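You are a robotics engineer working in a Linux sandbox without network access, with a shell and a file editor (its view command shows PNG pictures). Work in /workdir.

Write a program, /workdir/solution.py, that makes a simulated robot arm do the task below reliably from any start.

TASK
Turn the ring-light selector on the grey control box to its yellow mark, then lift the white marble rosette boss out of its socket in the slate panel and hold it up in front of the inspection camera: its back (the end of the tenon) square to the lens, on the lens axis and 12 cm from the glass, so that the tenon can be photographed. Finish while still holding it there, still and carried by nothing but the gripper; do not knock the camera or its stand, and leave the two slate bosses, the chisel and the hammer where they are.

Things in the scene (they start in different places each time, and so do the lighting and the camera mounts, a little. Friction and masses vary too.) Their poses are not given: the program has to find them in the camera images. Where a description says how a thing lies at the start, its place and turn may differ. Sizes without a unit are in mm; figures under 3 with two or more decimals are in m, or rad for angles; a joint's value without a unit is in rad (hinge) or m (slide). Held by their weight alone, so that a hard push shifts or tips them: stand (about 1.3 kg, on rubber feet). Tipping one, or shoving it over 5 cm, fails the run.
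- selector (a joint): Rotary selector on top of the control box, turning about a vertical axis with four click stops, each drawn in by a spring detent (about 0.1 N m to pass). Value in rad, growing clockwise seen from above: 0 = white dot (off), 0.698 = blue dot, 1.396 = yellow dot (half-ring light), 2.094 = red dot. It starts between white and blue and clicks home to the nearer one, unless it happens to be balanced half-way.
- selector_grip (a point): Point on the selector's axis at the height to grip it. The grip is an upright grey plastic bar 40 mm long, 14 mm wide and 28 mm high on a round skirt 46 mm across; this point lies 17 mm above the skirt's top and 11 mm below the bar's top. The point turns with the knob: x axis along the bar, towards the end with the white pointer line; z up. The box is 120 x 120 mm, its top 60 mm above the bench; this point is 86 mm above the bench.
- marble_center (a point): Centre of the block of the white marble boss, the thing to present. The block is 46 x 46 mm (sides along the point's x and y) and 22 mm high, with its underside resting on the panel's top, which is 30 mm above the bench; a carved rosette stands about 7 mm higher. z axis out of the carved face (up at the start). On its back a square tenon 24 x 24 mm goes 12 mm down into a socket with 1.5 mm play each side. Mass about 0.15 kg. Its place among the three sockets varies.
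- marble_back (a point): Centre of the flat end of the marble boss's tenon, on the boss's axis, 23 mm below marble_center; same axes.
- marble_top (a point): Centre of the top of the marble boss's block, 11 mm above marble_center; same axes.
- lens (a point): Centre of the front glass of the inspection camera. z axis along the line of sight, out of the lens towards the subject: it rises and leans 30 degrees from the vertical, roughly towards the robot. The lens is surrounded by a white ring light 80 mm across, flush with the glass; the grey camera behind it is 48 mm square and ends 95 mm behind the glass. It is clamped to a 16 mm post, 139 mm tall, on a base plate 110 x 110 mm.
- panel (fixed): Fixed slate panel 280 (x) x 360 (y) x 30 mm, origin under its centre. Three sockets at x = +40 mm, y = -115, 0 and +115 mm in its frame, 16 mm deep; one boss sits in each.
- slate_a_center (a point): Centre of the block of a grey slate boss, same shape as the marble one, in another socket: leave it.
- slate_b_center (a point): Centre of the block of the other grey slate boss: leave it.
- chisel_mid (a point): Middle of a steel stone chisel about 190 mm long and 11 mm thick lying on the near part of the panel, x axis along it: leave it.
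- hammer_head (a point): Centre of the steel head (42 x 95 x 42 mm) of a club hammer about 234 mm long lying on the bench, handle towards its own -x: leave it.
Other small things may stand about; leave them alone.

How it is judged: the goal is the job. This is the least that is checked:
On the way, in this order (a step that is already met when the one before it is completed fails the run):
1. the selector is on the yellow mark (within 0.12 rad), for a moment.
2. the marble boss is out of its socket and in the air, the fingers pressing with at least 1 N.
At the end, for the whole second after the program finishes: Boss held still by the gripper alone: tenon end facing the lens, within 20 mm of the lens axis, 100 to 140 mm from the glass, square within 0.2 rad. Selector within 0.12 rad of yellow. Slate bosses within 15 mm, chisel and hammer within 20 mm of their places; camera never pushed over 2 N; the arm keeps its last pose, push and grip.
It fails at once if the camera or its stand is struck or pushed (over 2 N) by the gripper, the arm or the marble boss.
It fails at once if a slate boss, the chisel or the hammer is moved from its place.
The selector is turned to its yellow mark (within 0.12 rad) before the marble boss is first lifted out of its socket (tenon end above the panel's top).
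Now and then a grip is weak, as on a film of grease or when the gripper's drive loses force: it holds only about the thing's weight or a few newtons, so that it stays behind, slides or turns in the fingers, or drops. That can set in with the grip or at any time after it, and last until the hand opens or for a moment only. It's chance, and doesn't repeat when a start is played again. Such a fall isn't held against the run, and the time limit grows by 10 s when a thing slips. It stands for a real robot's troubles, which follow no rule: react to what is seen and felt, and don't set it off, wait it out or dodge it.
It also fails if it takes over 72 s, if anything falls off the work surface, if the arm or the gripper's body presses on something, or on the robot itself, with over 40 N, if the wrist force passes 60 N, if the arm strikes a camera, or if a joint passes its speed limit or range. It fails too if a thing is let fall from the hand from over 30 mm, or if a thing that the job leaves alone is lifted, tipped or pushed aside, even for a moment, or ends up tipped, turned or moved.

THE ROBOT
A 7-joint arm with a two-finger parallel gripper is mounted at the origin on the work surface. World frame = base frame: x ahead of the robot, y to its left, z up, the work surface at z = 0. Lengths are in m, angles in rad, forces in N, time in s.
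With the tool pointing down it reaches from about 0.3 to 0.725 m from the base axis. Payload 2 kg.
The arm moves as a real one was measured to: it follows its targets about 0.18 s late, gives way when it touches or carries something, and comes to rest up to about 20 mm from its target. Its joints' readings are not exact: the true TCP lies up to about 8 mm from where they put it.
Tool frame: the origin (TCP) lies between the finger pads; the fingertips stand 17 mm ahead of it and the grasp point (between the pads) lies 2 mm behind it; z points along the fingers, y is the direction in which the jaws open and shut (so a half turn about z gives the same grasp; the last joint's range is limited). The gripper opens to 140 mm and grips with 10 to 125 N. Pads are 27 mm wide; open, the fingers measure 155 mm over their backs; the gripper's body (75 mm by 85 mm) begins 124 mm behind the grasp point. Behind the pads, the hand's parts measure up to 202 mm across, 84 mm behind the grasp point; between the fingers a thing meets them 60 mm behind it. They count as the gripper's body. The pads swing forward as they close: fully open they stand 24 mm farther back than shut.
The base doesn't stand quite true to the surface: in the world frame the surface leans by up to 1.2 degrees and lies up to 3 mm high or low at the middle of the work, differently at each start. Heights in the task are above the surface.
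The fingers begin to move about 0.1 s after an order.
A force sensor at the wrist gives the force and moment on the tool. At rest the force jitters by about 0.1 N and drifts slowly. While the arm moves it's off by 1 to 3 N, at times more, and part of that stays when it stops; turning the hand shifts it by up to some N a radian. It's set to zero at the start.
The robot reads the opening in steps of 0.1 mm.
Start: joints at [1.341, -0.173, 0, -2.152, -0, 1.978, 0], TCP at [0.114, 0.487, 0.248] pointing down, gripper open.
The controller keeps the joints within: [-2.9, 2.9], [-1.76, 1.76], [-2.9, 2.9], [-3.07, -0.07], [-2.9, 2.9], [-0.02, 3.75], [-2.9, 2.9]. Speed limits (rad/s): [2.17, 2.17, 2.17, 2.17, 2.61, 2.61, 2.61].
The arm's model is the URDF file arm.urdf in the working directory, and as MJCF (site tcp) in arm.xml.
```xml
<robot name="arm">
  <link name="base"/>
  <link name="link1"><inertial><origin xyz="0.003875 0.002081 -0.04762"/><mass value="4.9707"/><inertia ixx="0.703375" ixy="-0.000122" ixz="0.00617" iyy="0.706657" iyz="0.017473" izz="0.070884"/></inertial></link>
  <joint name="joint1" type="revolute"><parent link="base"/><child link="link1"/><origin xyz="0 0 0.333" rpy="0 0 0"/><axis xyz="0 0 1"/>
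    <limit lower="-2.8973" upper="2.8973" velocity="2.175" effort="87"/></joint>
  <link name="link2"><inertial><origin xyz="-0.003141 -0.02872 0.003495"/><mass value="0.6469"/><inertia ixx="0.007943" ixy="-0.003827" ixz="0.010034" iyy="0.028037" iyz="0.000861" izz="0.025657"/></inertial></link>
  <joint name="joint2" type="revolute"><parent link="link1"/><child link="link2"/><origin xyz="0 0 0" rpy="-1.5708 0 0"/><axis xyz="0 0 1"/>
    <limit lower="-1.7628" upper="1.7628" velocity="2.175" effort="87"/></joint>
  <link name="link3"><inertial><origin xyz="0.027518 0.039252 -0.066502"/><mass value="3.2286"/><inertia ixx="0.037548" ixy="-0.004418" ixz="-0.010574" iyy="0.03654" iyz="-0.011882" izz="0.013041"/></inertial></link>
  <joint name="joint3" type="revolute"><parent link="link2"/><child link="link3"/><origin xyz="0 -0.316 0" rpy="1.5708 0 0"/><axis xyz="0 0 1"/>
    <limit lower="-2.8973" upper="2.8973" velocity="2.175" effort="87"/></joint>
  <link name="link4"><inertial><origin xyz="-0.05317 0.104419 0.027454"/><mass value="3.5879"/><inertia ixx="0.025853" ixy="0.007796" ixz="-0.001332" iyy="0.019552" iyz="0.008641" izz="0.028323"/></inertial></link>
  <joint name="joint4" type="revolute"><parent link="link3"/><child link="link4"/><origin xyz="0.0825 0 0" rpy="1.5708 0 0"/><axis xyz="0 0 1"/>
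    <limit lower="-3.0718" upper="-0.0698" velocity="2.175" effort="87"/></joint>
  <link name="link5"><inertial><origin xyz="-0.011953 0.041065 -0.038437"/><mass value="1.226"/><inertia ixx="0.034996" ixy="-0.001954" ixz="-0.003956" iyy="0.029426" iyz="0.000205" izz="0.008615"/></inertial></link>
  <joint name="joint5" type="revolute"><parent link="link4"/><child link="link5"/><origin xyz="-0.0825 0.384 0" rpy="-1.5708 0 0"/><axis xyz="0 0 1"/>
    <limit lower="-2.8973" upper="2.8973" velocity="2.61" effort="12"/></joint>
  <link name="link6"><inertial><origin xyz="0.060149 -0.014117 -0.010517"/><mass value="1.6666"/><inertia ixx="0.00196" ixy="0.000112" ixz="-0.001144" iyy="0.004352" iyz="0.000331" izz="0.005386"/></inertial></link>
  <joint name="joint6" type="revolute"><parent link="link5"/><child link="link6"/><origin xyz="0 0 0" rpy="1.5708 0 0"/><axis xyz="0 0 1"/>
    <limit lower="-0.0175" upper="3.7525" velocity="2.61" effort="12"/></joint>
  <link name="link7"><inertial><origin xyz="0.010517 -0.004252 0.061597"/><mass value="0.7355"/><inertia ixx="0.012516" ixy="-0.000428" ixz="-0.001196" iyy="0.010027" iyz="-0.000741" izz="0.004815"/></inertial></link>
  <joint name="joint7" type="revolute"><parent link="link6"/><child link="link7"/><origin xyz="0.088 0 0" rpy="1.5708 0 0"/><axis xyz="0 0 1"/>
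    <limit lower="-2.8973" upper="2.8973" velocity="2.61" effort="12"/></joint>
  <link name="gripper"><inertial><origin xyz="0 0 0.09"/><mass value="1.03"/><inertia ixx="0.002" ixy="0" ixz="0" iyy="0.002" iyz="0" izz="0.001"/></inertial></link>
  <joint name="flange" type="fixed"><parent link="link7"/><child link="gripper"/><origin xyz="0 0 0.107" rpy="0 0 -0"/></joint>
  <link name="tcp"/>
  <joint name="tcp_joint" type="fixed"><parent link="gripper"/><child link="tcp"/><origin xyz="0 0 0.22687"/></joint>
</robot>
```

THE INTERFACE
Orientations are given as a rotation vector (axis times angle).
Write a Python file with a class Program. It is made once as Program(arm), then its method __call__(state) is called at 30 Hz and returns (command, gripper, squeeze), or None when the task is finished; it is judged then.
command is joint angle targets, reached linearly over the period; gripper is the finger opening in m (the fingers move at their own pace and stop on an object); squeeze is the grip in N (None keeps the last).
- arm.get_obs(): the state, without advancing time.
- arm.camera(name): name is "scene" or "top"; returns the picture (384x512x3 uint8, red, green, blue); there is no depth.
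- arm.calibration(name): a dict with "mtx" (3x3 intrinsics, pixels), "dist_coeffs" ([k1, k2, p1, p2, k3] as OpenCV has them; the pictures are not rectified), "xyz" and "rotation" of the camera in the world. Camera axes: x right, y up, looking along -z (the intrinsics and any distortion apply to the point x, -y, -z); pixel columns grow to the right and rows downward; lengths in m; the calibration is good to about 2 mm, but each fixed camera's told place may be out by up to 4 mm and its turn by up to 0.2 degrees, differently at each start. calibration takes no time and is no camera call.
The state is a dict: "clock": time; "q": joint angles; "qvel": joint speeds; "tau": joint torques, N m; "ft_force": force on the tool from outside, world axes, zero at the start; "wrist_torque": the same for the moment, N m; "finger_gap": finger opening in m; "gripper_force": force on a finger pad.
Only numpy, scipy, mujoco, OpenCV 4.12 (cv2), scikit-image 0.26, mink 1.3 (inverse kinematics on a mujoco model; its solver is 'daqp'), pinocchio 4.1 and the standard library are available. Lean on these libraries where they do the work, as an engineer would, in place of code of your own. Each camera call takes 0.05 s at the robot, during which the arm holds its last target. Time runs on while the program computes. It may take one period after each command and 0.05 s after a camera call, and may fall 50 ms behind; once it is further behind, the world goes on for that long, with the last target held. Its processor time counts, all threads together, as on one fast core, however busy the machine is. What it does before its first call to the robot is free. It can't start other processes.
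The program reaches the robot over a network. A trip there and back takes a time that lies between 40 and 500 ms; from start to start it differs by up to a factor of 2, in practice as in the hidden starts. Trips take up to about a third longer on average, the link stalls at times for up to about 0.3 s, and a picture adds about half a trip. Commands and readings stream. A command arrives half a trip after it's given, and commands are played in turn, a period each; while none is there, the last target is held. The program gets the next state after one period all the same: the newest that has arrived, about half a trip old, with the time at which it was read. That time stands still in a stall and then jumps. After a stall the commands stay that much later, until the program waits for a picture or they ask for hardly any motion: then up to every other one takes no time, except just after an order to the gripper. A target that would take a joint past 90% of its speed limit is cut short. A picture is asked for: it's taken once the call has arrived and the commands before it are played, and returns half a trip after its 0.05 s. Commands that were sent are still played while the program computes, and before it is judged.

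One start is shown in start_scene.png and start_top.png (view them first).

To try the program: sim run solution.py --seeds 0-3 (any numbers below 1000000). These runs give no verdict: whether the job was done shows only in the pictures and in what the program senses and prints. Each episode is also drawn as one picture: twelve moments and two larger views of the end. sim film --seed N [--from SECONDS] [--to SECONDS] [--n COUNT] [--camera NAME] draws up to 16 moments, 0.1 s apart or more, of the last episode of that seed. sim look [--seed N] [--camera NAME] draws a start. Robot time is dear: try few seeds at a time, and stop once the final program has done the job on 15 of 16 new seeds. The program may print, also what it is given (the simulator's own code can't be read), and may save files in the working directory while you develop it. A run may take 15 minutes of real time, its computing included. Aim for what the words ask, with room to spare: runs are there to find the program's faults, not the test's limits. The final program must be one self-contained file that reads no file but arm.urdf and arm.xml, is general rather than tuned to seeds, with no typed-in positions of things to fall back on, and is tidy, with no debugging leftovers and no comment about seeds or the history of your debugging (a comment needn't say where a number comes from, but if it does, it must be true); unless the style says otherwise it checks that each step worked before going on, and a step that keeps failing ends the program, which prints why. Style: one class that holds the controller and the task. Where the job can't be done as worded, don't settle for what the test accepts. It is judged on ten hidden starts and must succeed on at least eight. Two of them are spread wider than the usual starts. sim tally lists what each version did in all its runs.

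View /workdir/start_scene.png

View /workdir/start_top.png

```bash
cd /workdir; ls -la; cat arm.xml; sim --help; sim run --help; sim look --help; sim film --help; nproc
```

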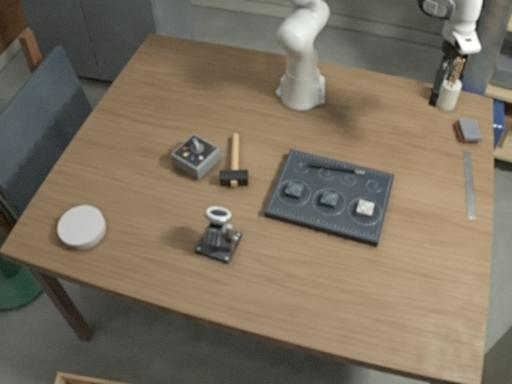

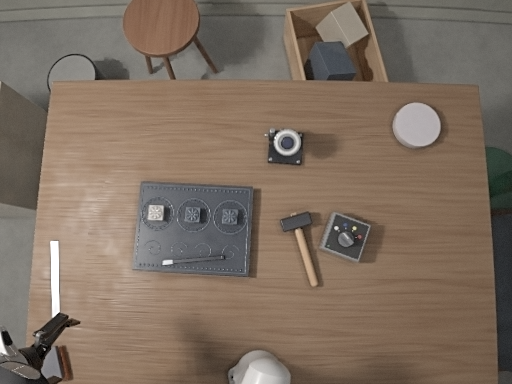

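```text
total 508
drwxr-xr-x  3 agent agent   4096 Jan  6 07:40 .
drwxr-xr-x 23 root  root    4096 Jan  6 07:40 ..
-rw-r--r--  1 agent agent   3564 Jan  1  1970 arm.urdf
-rw-r--r--  1 agent agent   2537 Jan  1  1970 arm.xml
drwxr-xr-x  2 agent agent   4096 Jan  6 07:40 pics
-rw-r--r--  1 agent agent 245718 Jan  1  1970 start_scene.png
-rw-r--r--  1 agent agent 250187 Jan  1  1970 start_top.png
<mujoco model="arm">
  <compiler angle="radian" eulerseq="XYZ"/>
  <worldbody>
    <body name="link1" pos="0 0 0.333" euler="0 0 0">
      <joint name="joint1" axis="0 0 1" range="-2.8973 2.8973" armature="0.0347"/>
      <inertial pos="0.003875 0.002081 -0.04762" mass="4.9707" fullinertia="0.703375 0.706657 0.070884 -0.000122 0.00617 0.017473"/>
      <body name="link2" pos="0 0 0" euler="-1.5708 0 0">
        <joint name="joint2" axis="0 0 1" range="-1.7628 1.7628" armature="0.0878"/>
        <inertial pos="-0.003141 -0.02872 0.003495" mass="0.6469" fullinertia="0.007943 0.028037 0.025657 -0.003827 0.010034 0.000861"/>
        <body name="link3" pos="0 -0.316 0" euler="1.5708 0 0">
          <joint name="joint3" axis="0 0 1" range="-2.8973 2.8973" armature="0.0958"/>
          <inertial pos="0.027518 0.039252 -0.066502" mass="3.2286" fullinertia="0.037548 0.03654 0.013041 -0.004418 -0.010574 -0.011882"/>
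          <body name="link4" pos="0.0825 0 0" euler="1.5708 0 0">
            <joint name="joint4" axis="0 0 1" range="-3.0718 -0.0698" armature="0.032"/>
            <inertial pos="-0.05317 0.104419 0.027454" mass="3.5879" fullinertia="0.025853 0.019552 0.028323 0.007796 -0.001332 0.008641"/>
            <body name="link5" pos="-0.0825 0.384 0" euler="-1.5708 0 0">
              <joint name="joint5" axis="0 0 1" range="-2.8973 2.8973" armature="0.0621"/>
              <inertial pos="-0.011953 0.041065 -0.038437" mass="1.226" fullinertia="0.034996 0.029426 0.008615 -0.001954 -0.003956 0.000205"/>
              <body name="link6" pos="0 0 0" euler="1.5708 0 0">
                <joint name="joint6" axis="0 0 1" range="-0.0175 3.7525" armature="0.0664"/>
                <inertial pos="0.060149 -0.014117 -0.010517" mass="1.6666" fullinertia="0.00196 0.004352 0.005386 0.000112 -0.001144 0.000331"/>
                <body name="link7" pos="0.088 0 0" euler="1.5708 0 0">
                  <joint name="joint7" axis="0 0 1" range="-2.8973 2.8973" armature="0.021"/>
                  <inertial pos="0.010517 -0.004252 0.061597" mass="0.7355" fullinertia="0.012516 0.010027 0.004815 -0.000428 -0.001196 -0.000741"/>
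                  <body name="gripper" pos="0 0 0.107" euler="0 0 -0">
                    <inertial pos="0 0 0.090" mass="1.03" diaginertia="0.002 0.002 0.001"/>
                    <site name="tcp" pos="0 0 0.22687"/>
                  </body>
                </body>
              </body>
            </body>
          </body>
        </body>
      </body>
    </body>
  </worldbody>
</mujoco>usage: sim [-h] {run,look,film,tally} ...

positional arguments:
  {run,look,film,tally}

options:
  -h, --help            show this help message and exit
usage: sim run [-h] [--seeds SEEDS] [--film] program

positional arguments:
  program

options:
  -h, --help     show this help message and exit
  --seeds SEEDS
  --film
usage: sim look [-h] [--seed SEED] [--camera CAMERA]

options:
  -h, --help       show this help message and exit
  --seed SEED
  --camera CAMERA
usage: sim film [-h] [--seed SEED] [--from START] [--to STOP] [--n N]
                [--camera CAMERA]

options:
  -h, --help       show this help message and exit
  --seed SEED
  --from START
  --to STOP
  --n N
  --camera CAMERA
4
```

```bash
cd /workdir; for s in 1 2 3; do sim look --seed $s; done; sim look --seed 1 --camera top; ls pics; python -c "import mujoco;print(mujoco.__version__)"; python -c "import matplotlib" 
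```

```bash
cd /workdir; mkdir -p dev; python -c "
import cv2,numpy as np
t=cv2.imread('start_top.png');s=cv2.imread('start_scene.png')
def c(i,x,y,r=40): return cv2.resize(i[y-r:y+r,x-r:x+r],(520,520),interpolation=cv2.INTER_CUBIC)
cv2.imwrite('dev/z.png',np.vstack([np.hstack([c(t,285,145),c(t,345,237),c(t,170,215)]),np.hstack([c(s,218,232),c(s,196,157),c(s,350,205)])]))"
```

View /workdir/dev/z.png

```text
picture: /workdir/pics/look_1.png
picture: /workdir/pics/look_2.png
picture: /workdir/pics/look_3.png
picture: /workdir/pics/look_4.png
look_1.png
look_2.png
look_3.png
look_4.png
3.10.0
Traceback (most recent call last):
  File "<string>", line 1, in <module>
    import matplotlib
ModuleNotFoundError: No module named 'matplotlib'
```

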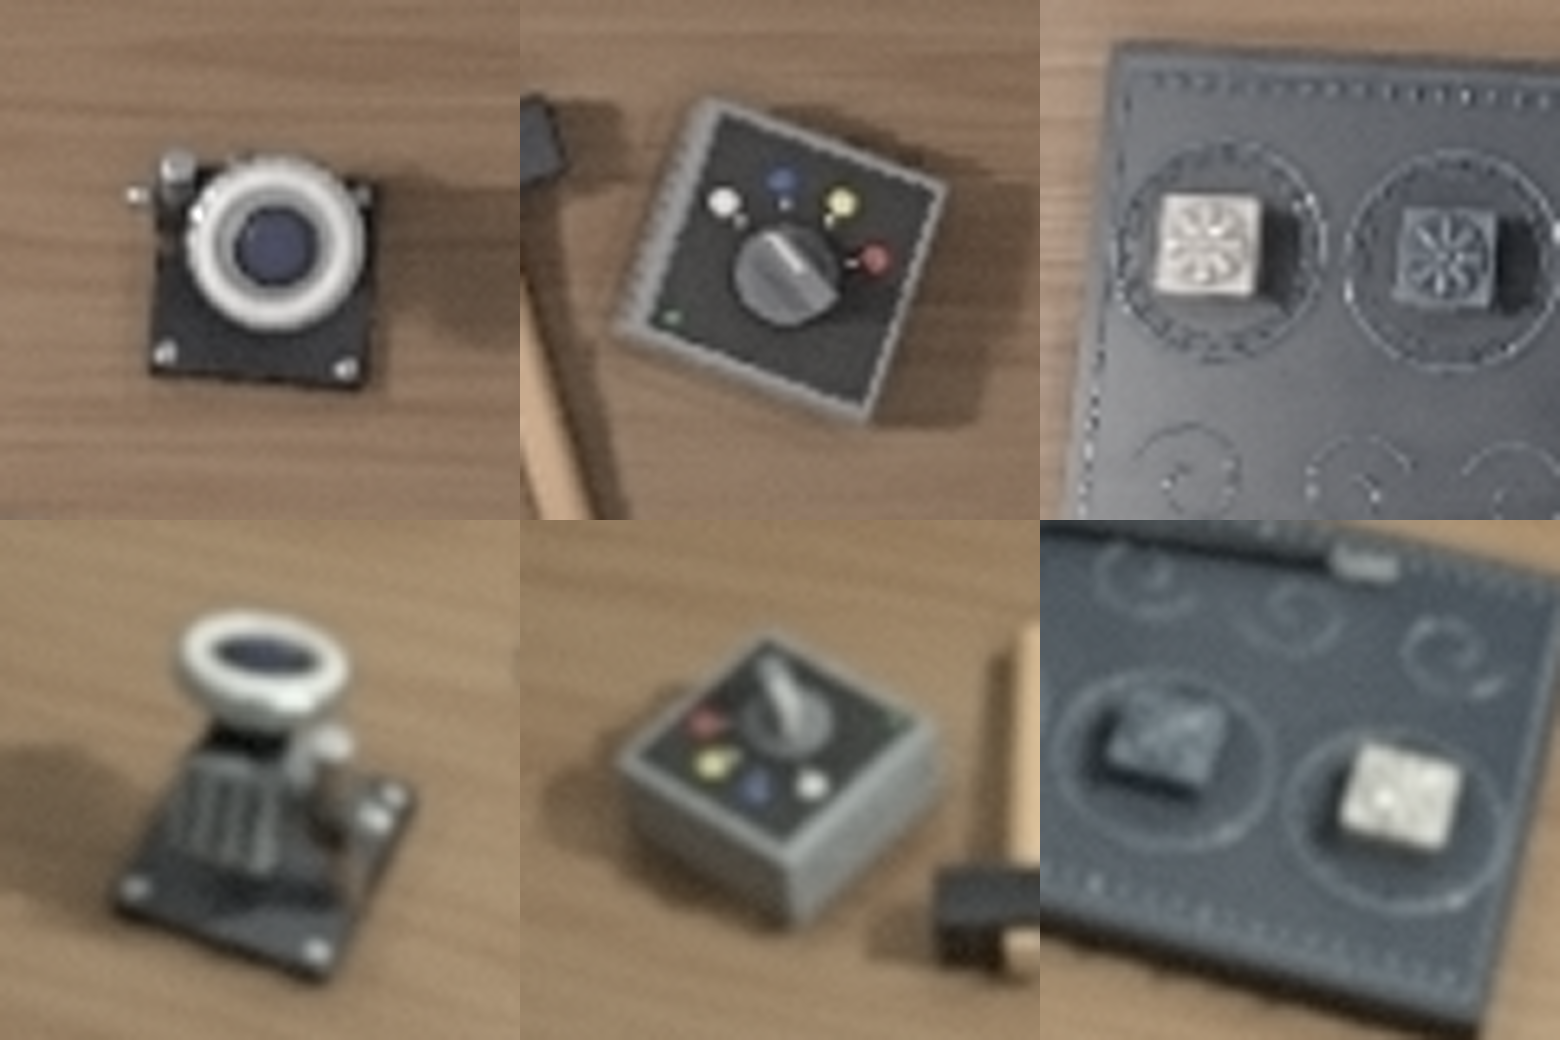

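```bash
cd /workdir; python -c "
import cv2,numpy as np
im=[cv2.imread(f'pics/look_{i}.png') for i in (1,2,3,4)];print([i.shape for i in im])
"
```

View /workdir/pics/look_1.png

View /workdir/pics/look_4.png

```text
[(384, 512, 3), (384, 512, 3), (384, 512, 3), (384, 512, 3)]
```

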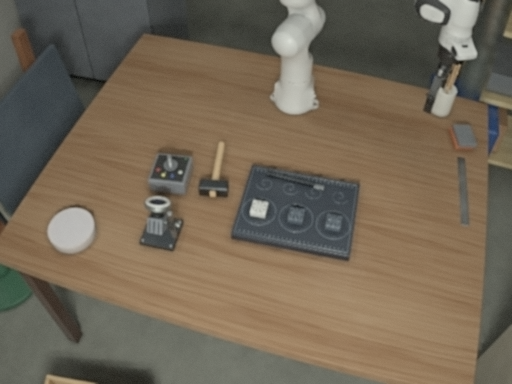

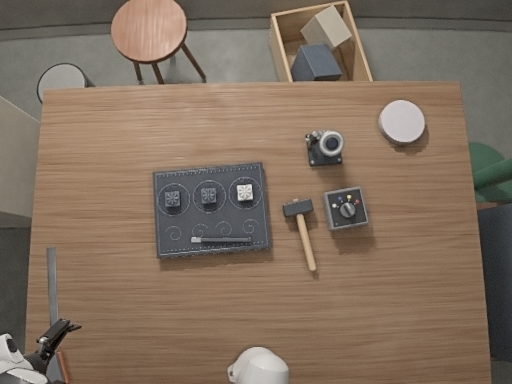

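```bash
cd /workdir; mkdir -p data; cat > dev/probe.py <<'E'
import pickle, numpy as np, os, hashlib
class Program:
    def __init__(s, arm):
        s.arm=arm
    def __call__(s, st):
        a=s.arm
        d={'cal':{n:a.calibration(n) for n in('top','scene')},'st':st,'im':{'top':[],'scene':[]}}
        t=[st['clock']]
        for k in range(2):
            for n in('top','scene'):
                d['im'][n].append(a.camera(n)); t.append(a.get_obs()['clock'])
        h=hashlib.md5(np.array(d['cal']['top']['xyz']).tobytes()).hexdigest()[:6]
        pickle.dump(d,open(f'/workdir/data/p_{h}.pkl','wb'))
        print(h,np.round(t,2))
        if len(os.listdir('/workdir/data'))<3: print(d['cal'],st)
        return None
E
sim run dev/probe.py --seeds 0-11; ls data
```

```text
seed 0: ran (2.17 s)
  peaks (forces smoothed over 0.04 s; joint_speed as a share of its limit): {'wrist_N': 0.03, 'joint_speed': 0.0}
  printed:
    2916d3 [0.   0.16 0.38 0.6  0.82]
seed 1: ran (1.9 s)
  peaks (forces smoothed over 0.04 s; joint_speed as a share of its limit): {'wrist_N': 0.06, 'joint_speed': 0.0}
  printed:
    021c9a [0.   0.12 0.28 0.42 0.57]
    {'top': {'mtx': array([[386.08693537,   0.        , 255.34386698],
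           [  0.        , 386.08693537, 189.87147207],
           [  0.        ,   0.        ,   1.        ]]), 'dist_coeffs': array([-0.08756118,  0.        ,  0.        ,  0.        ,  0.        ]), 'xyz': array([0.35435651, 0.00385662, 1.2542598 ]), 'rotation': array([ 0.12663092, -0.12861075, -1.58732169])}, 'scene': {'mtx': array([[524.56179331,   0.        , 255.64660829],
           [  0.        , 524.56179331, 192.06753137],
           [  0.        ,   0.        ,   1.        ]]), 'dist_coeffs': array([-0.23978575,  0.        ,  0.        ,  0.        ,  0.        ]), 'xyz': array([1.48541826, 0.2947839 , 1.31815232]), 'rotation': array([0.47542141, 0.62862589, 1.79092775])}} {'clock': 0.0, 'q': array([ 1.34100186e+00, -1.66429399e-01,  2.24414612e-06, -2.15200573e+00,
            2.95886867e-06,  1.97847726e+00, -4.66136071e-06]), 'qvel': array([-1.18629718e-03,  5.95577581e-05,  1.04415845e-03,  9.39084230e-04,
            6.04020788e-04,  2.34065253e-03,  6.00258389e-04]), 'tau': array([ -0.45905071, -26.65641932,  -0.61601684,  24.62336183,
             0.66877253,   2.74714764,   0.05806588]), 'ft_force': array([0., 0., 0.]), 'wrist_torque': array([ 0.00267467, -0.00611953,  0.00181053]), 'gripper_force': 0.0, 'finger_gap': 0.14006}
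seed 2: ran (2.04 s)
  peaks (forces smoothed over 0.04 s; joint_speed as a share of its limit): {'wrist_N': 0.03, 'joint_speed': 0.0}
  printed:
    7be8f8 [0.   0.22 0.39 0.56 0.71]
seed 3: ran (1.9 s)
  peaks (forces smoothed over 0.04 s; joint_speed as a share of its limit): {'wrist_N': 0.07, 'joint_speed': 0.0}
  printed:
    31d475 [0.   0.12 0.27 0.42 0.57]
    {'top': {'mtx': array([[386.08693537,   0.        , 255.34386698],
           [  0.        , 386.08693537, 189.87147207],
           [  0.        ,   0.        ,   1.        ]]), 'dist_coeffs': array([-0.08756118,  0.        ,  0.        ,  0.        ,  0.        ]), 'xyz': array([ 0.33257837, -0.00341655,  1.24874753]), 'rotation': array([ 0.14079133, -0.11711401, -1.54472043])}, 'scene': {'mtx': array([[524.56179331,   0.        , 255.64660829],
           [  0.        , 524.56179331, 192.06753137],
           [  0.        ,   0.        ,   1.        ]]), 'dist_coeffs': array([-0.23978575,  0.        ,  0.        ,  0.        ,  0.        ]), 'xyz': array([1.45250542, 0.29836829, 1.37573692]), 'rotation': array([0.42962311, 0.60566955, 1.81487536])}} {'clock': 0.0, 'q': array([ 1.34100626e+00, -1.66428264e-01, -1.68552437e-06, -2.15200138e+00,
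            1.77562946e-05,  1.97847101e+00,  5.99937692e-06]), 'qvel': array([ 0.00026005,  0.00027371, -0.00020406, -0.00057158, -0.00014807,
            0.00027436,  0.00021853]), 'tau': array([  0.4703679 , -27.10691259,   0.38222562,  24.45544573,
             0.67411016,   2.71892475,   0.06319636]), 'ft_force': array([0., 0., 0.]), 'wrist_torque': array([-0.00178011, -0.00247468, -0.00378421]), 'gripper_force': 0.0, 'finger_gap': 0.14006}
seed 4: ran (1.93 s)
  peaks (forces smoothed over 0.04 s; joint_speed as a share of its limit): {'wrist_N': 0.09, 'joint_speed': 0.0}
  printed:
    23ab74 [0.   0.12 0.28 0.45 0.6 ]
seed 5: ran (2.15 s)
  peaks (forces smoothed over 0.04 s; joint_speed as a share of its limit): {'wrist_N': 0.04, 'joint_speed': 0.0}
  printed:
    ca0b48 [0.   0.12 0.48 0.64 0.82]
seed 6: ran (1.91 s)
  peaks (forces smoothed over 0.04 s; joint_speed as a share of its limit): {'wrist_N': 0.05, 'joint_speed': 0.0}
  printed:
    7354ee [0.   0.12 0.28 0.42 0.57]
seed 7: ran (1.99 s)
  peaks (forces smoothed over 0.04 s; joint_speed as a share of its limit): {'wrist_N': 0.05, 'joint_speed': 0.0}
  printed:
    4fa9e9 [0.   0.12 0.3  0.48 0.64]
seed 8: ran (2.06 s)
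  peaks (forces smoothed over 0.04 s; joint_speed as a share of its limit): {'wrist_N': 0.04, 'joint_speed': 0.0}
  printed:
    4ac3ce [0.   0.16 0.34 0.53 0.71]
seed 9: ran (1.97 s)
  peaks (forces smoothed over 0.04 s; joint_speed as a share of its limit): {'wrist_N': 0.06, 'joint_speed': 0.0}
  printed:
    4691eb [0.   0.13 0.29 0.45 0.63]
seed 10: ran (2.08 s)
  peaks (forces smoothed over 0.04 s; joint_speed as a share of its limit): {'wrist_N': 0.06, 'joint_speed': 0.0}
  printed:
    19f829 [0.   0.16 0.35 0.53 0.74]
seed 11: ran (2.16 s)
  peaks (forces smoothed over 0.04 s; joint_speed as a share of its limit): {'wrist_N': 0.03, 'joint_speed': 0.0}
  printed:
    d43612 [0.   0.17 0.37 0.57 0.81]
12 run
p_021c9a.pkl
p_19f829.pkl
p_23ab74.pkl
p_2916d3.pkl
p_31d475.pkl
p_4691eb.pkl
p_4ac3ce.pkl
p_4fa9e9.pkl
p_7354ee.pkl
p_7be8f8.pkl
p_ca0b48.pkl
p_d43612.pkl
```

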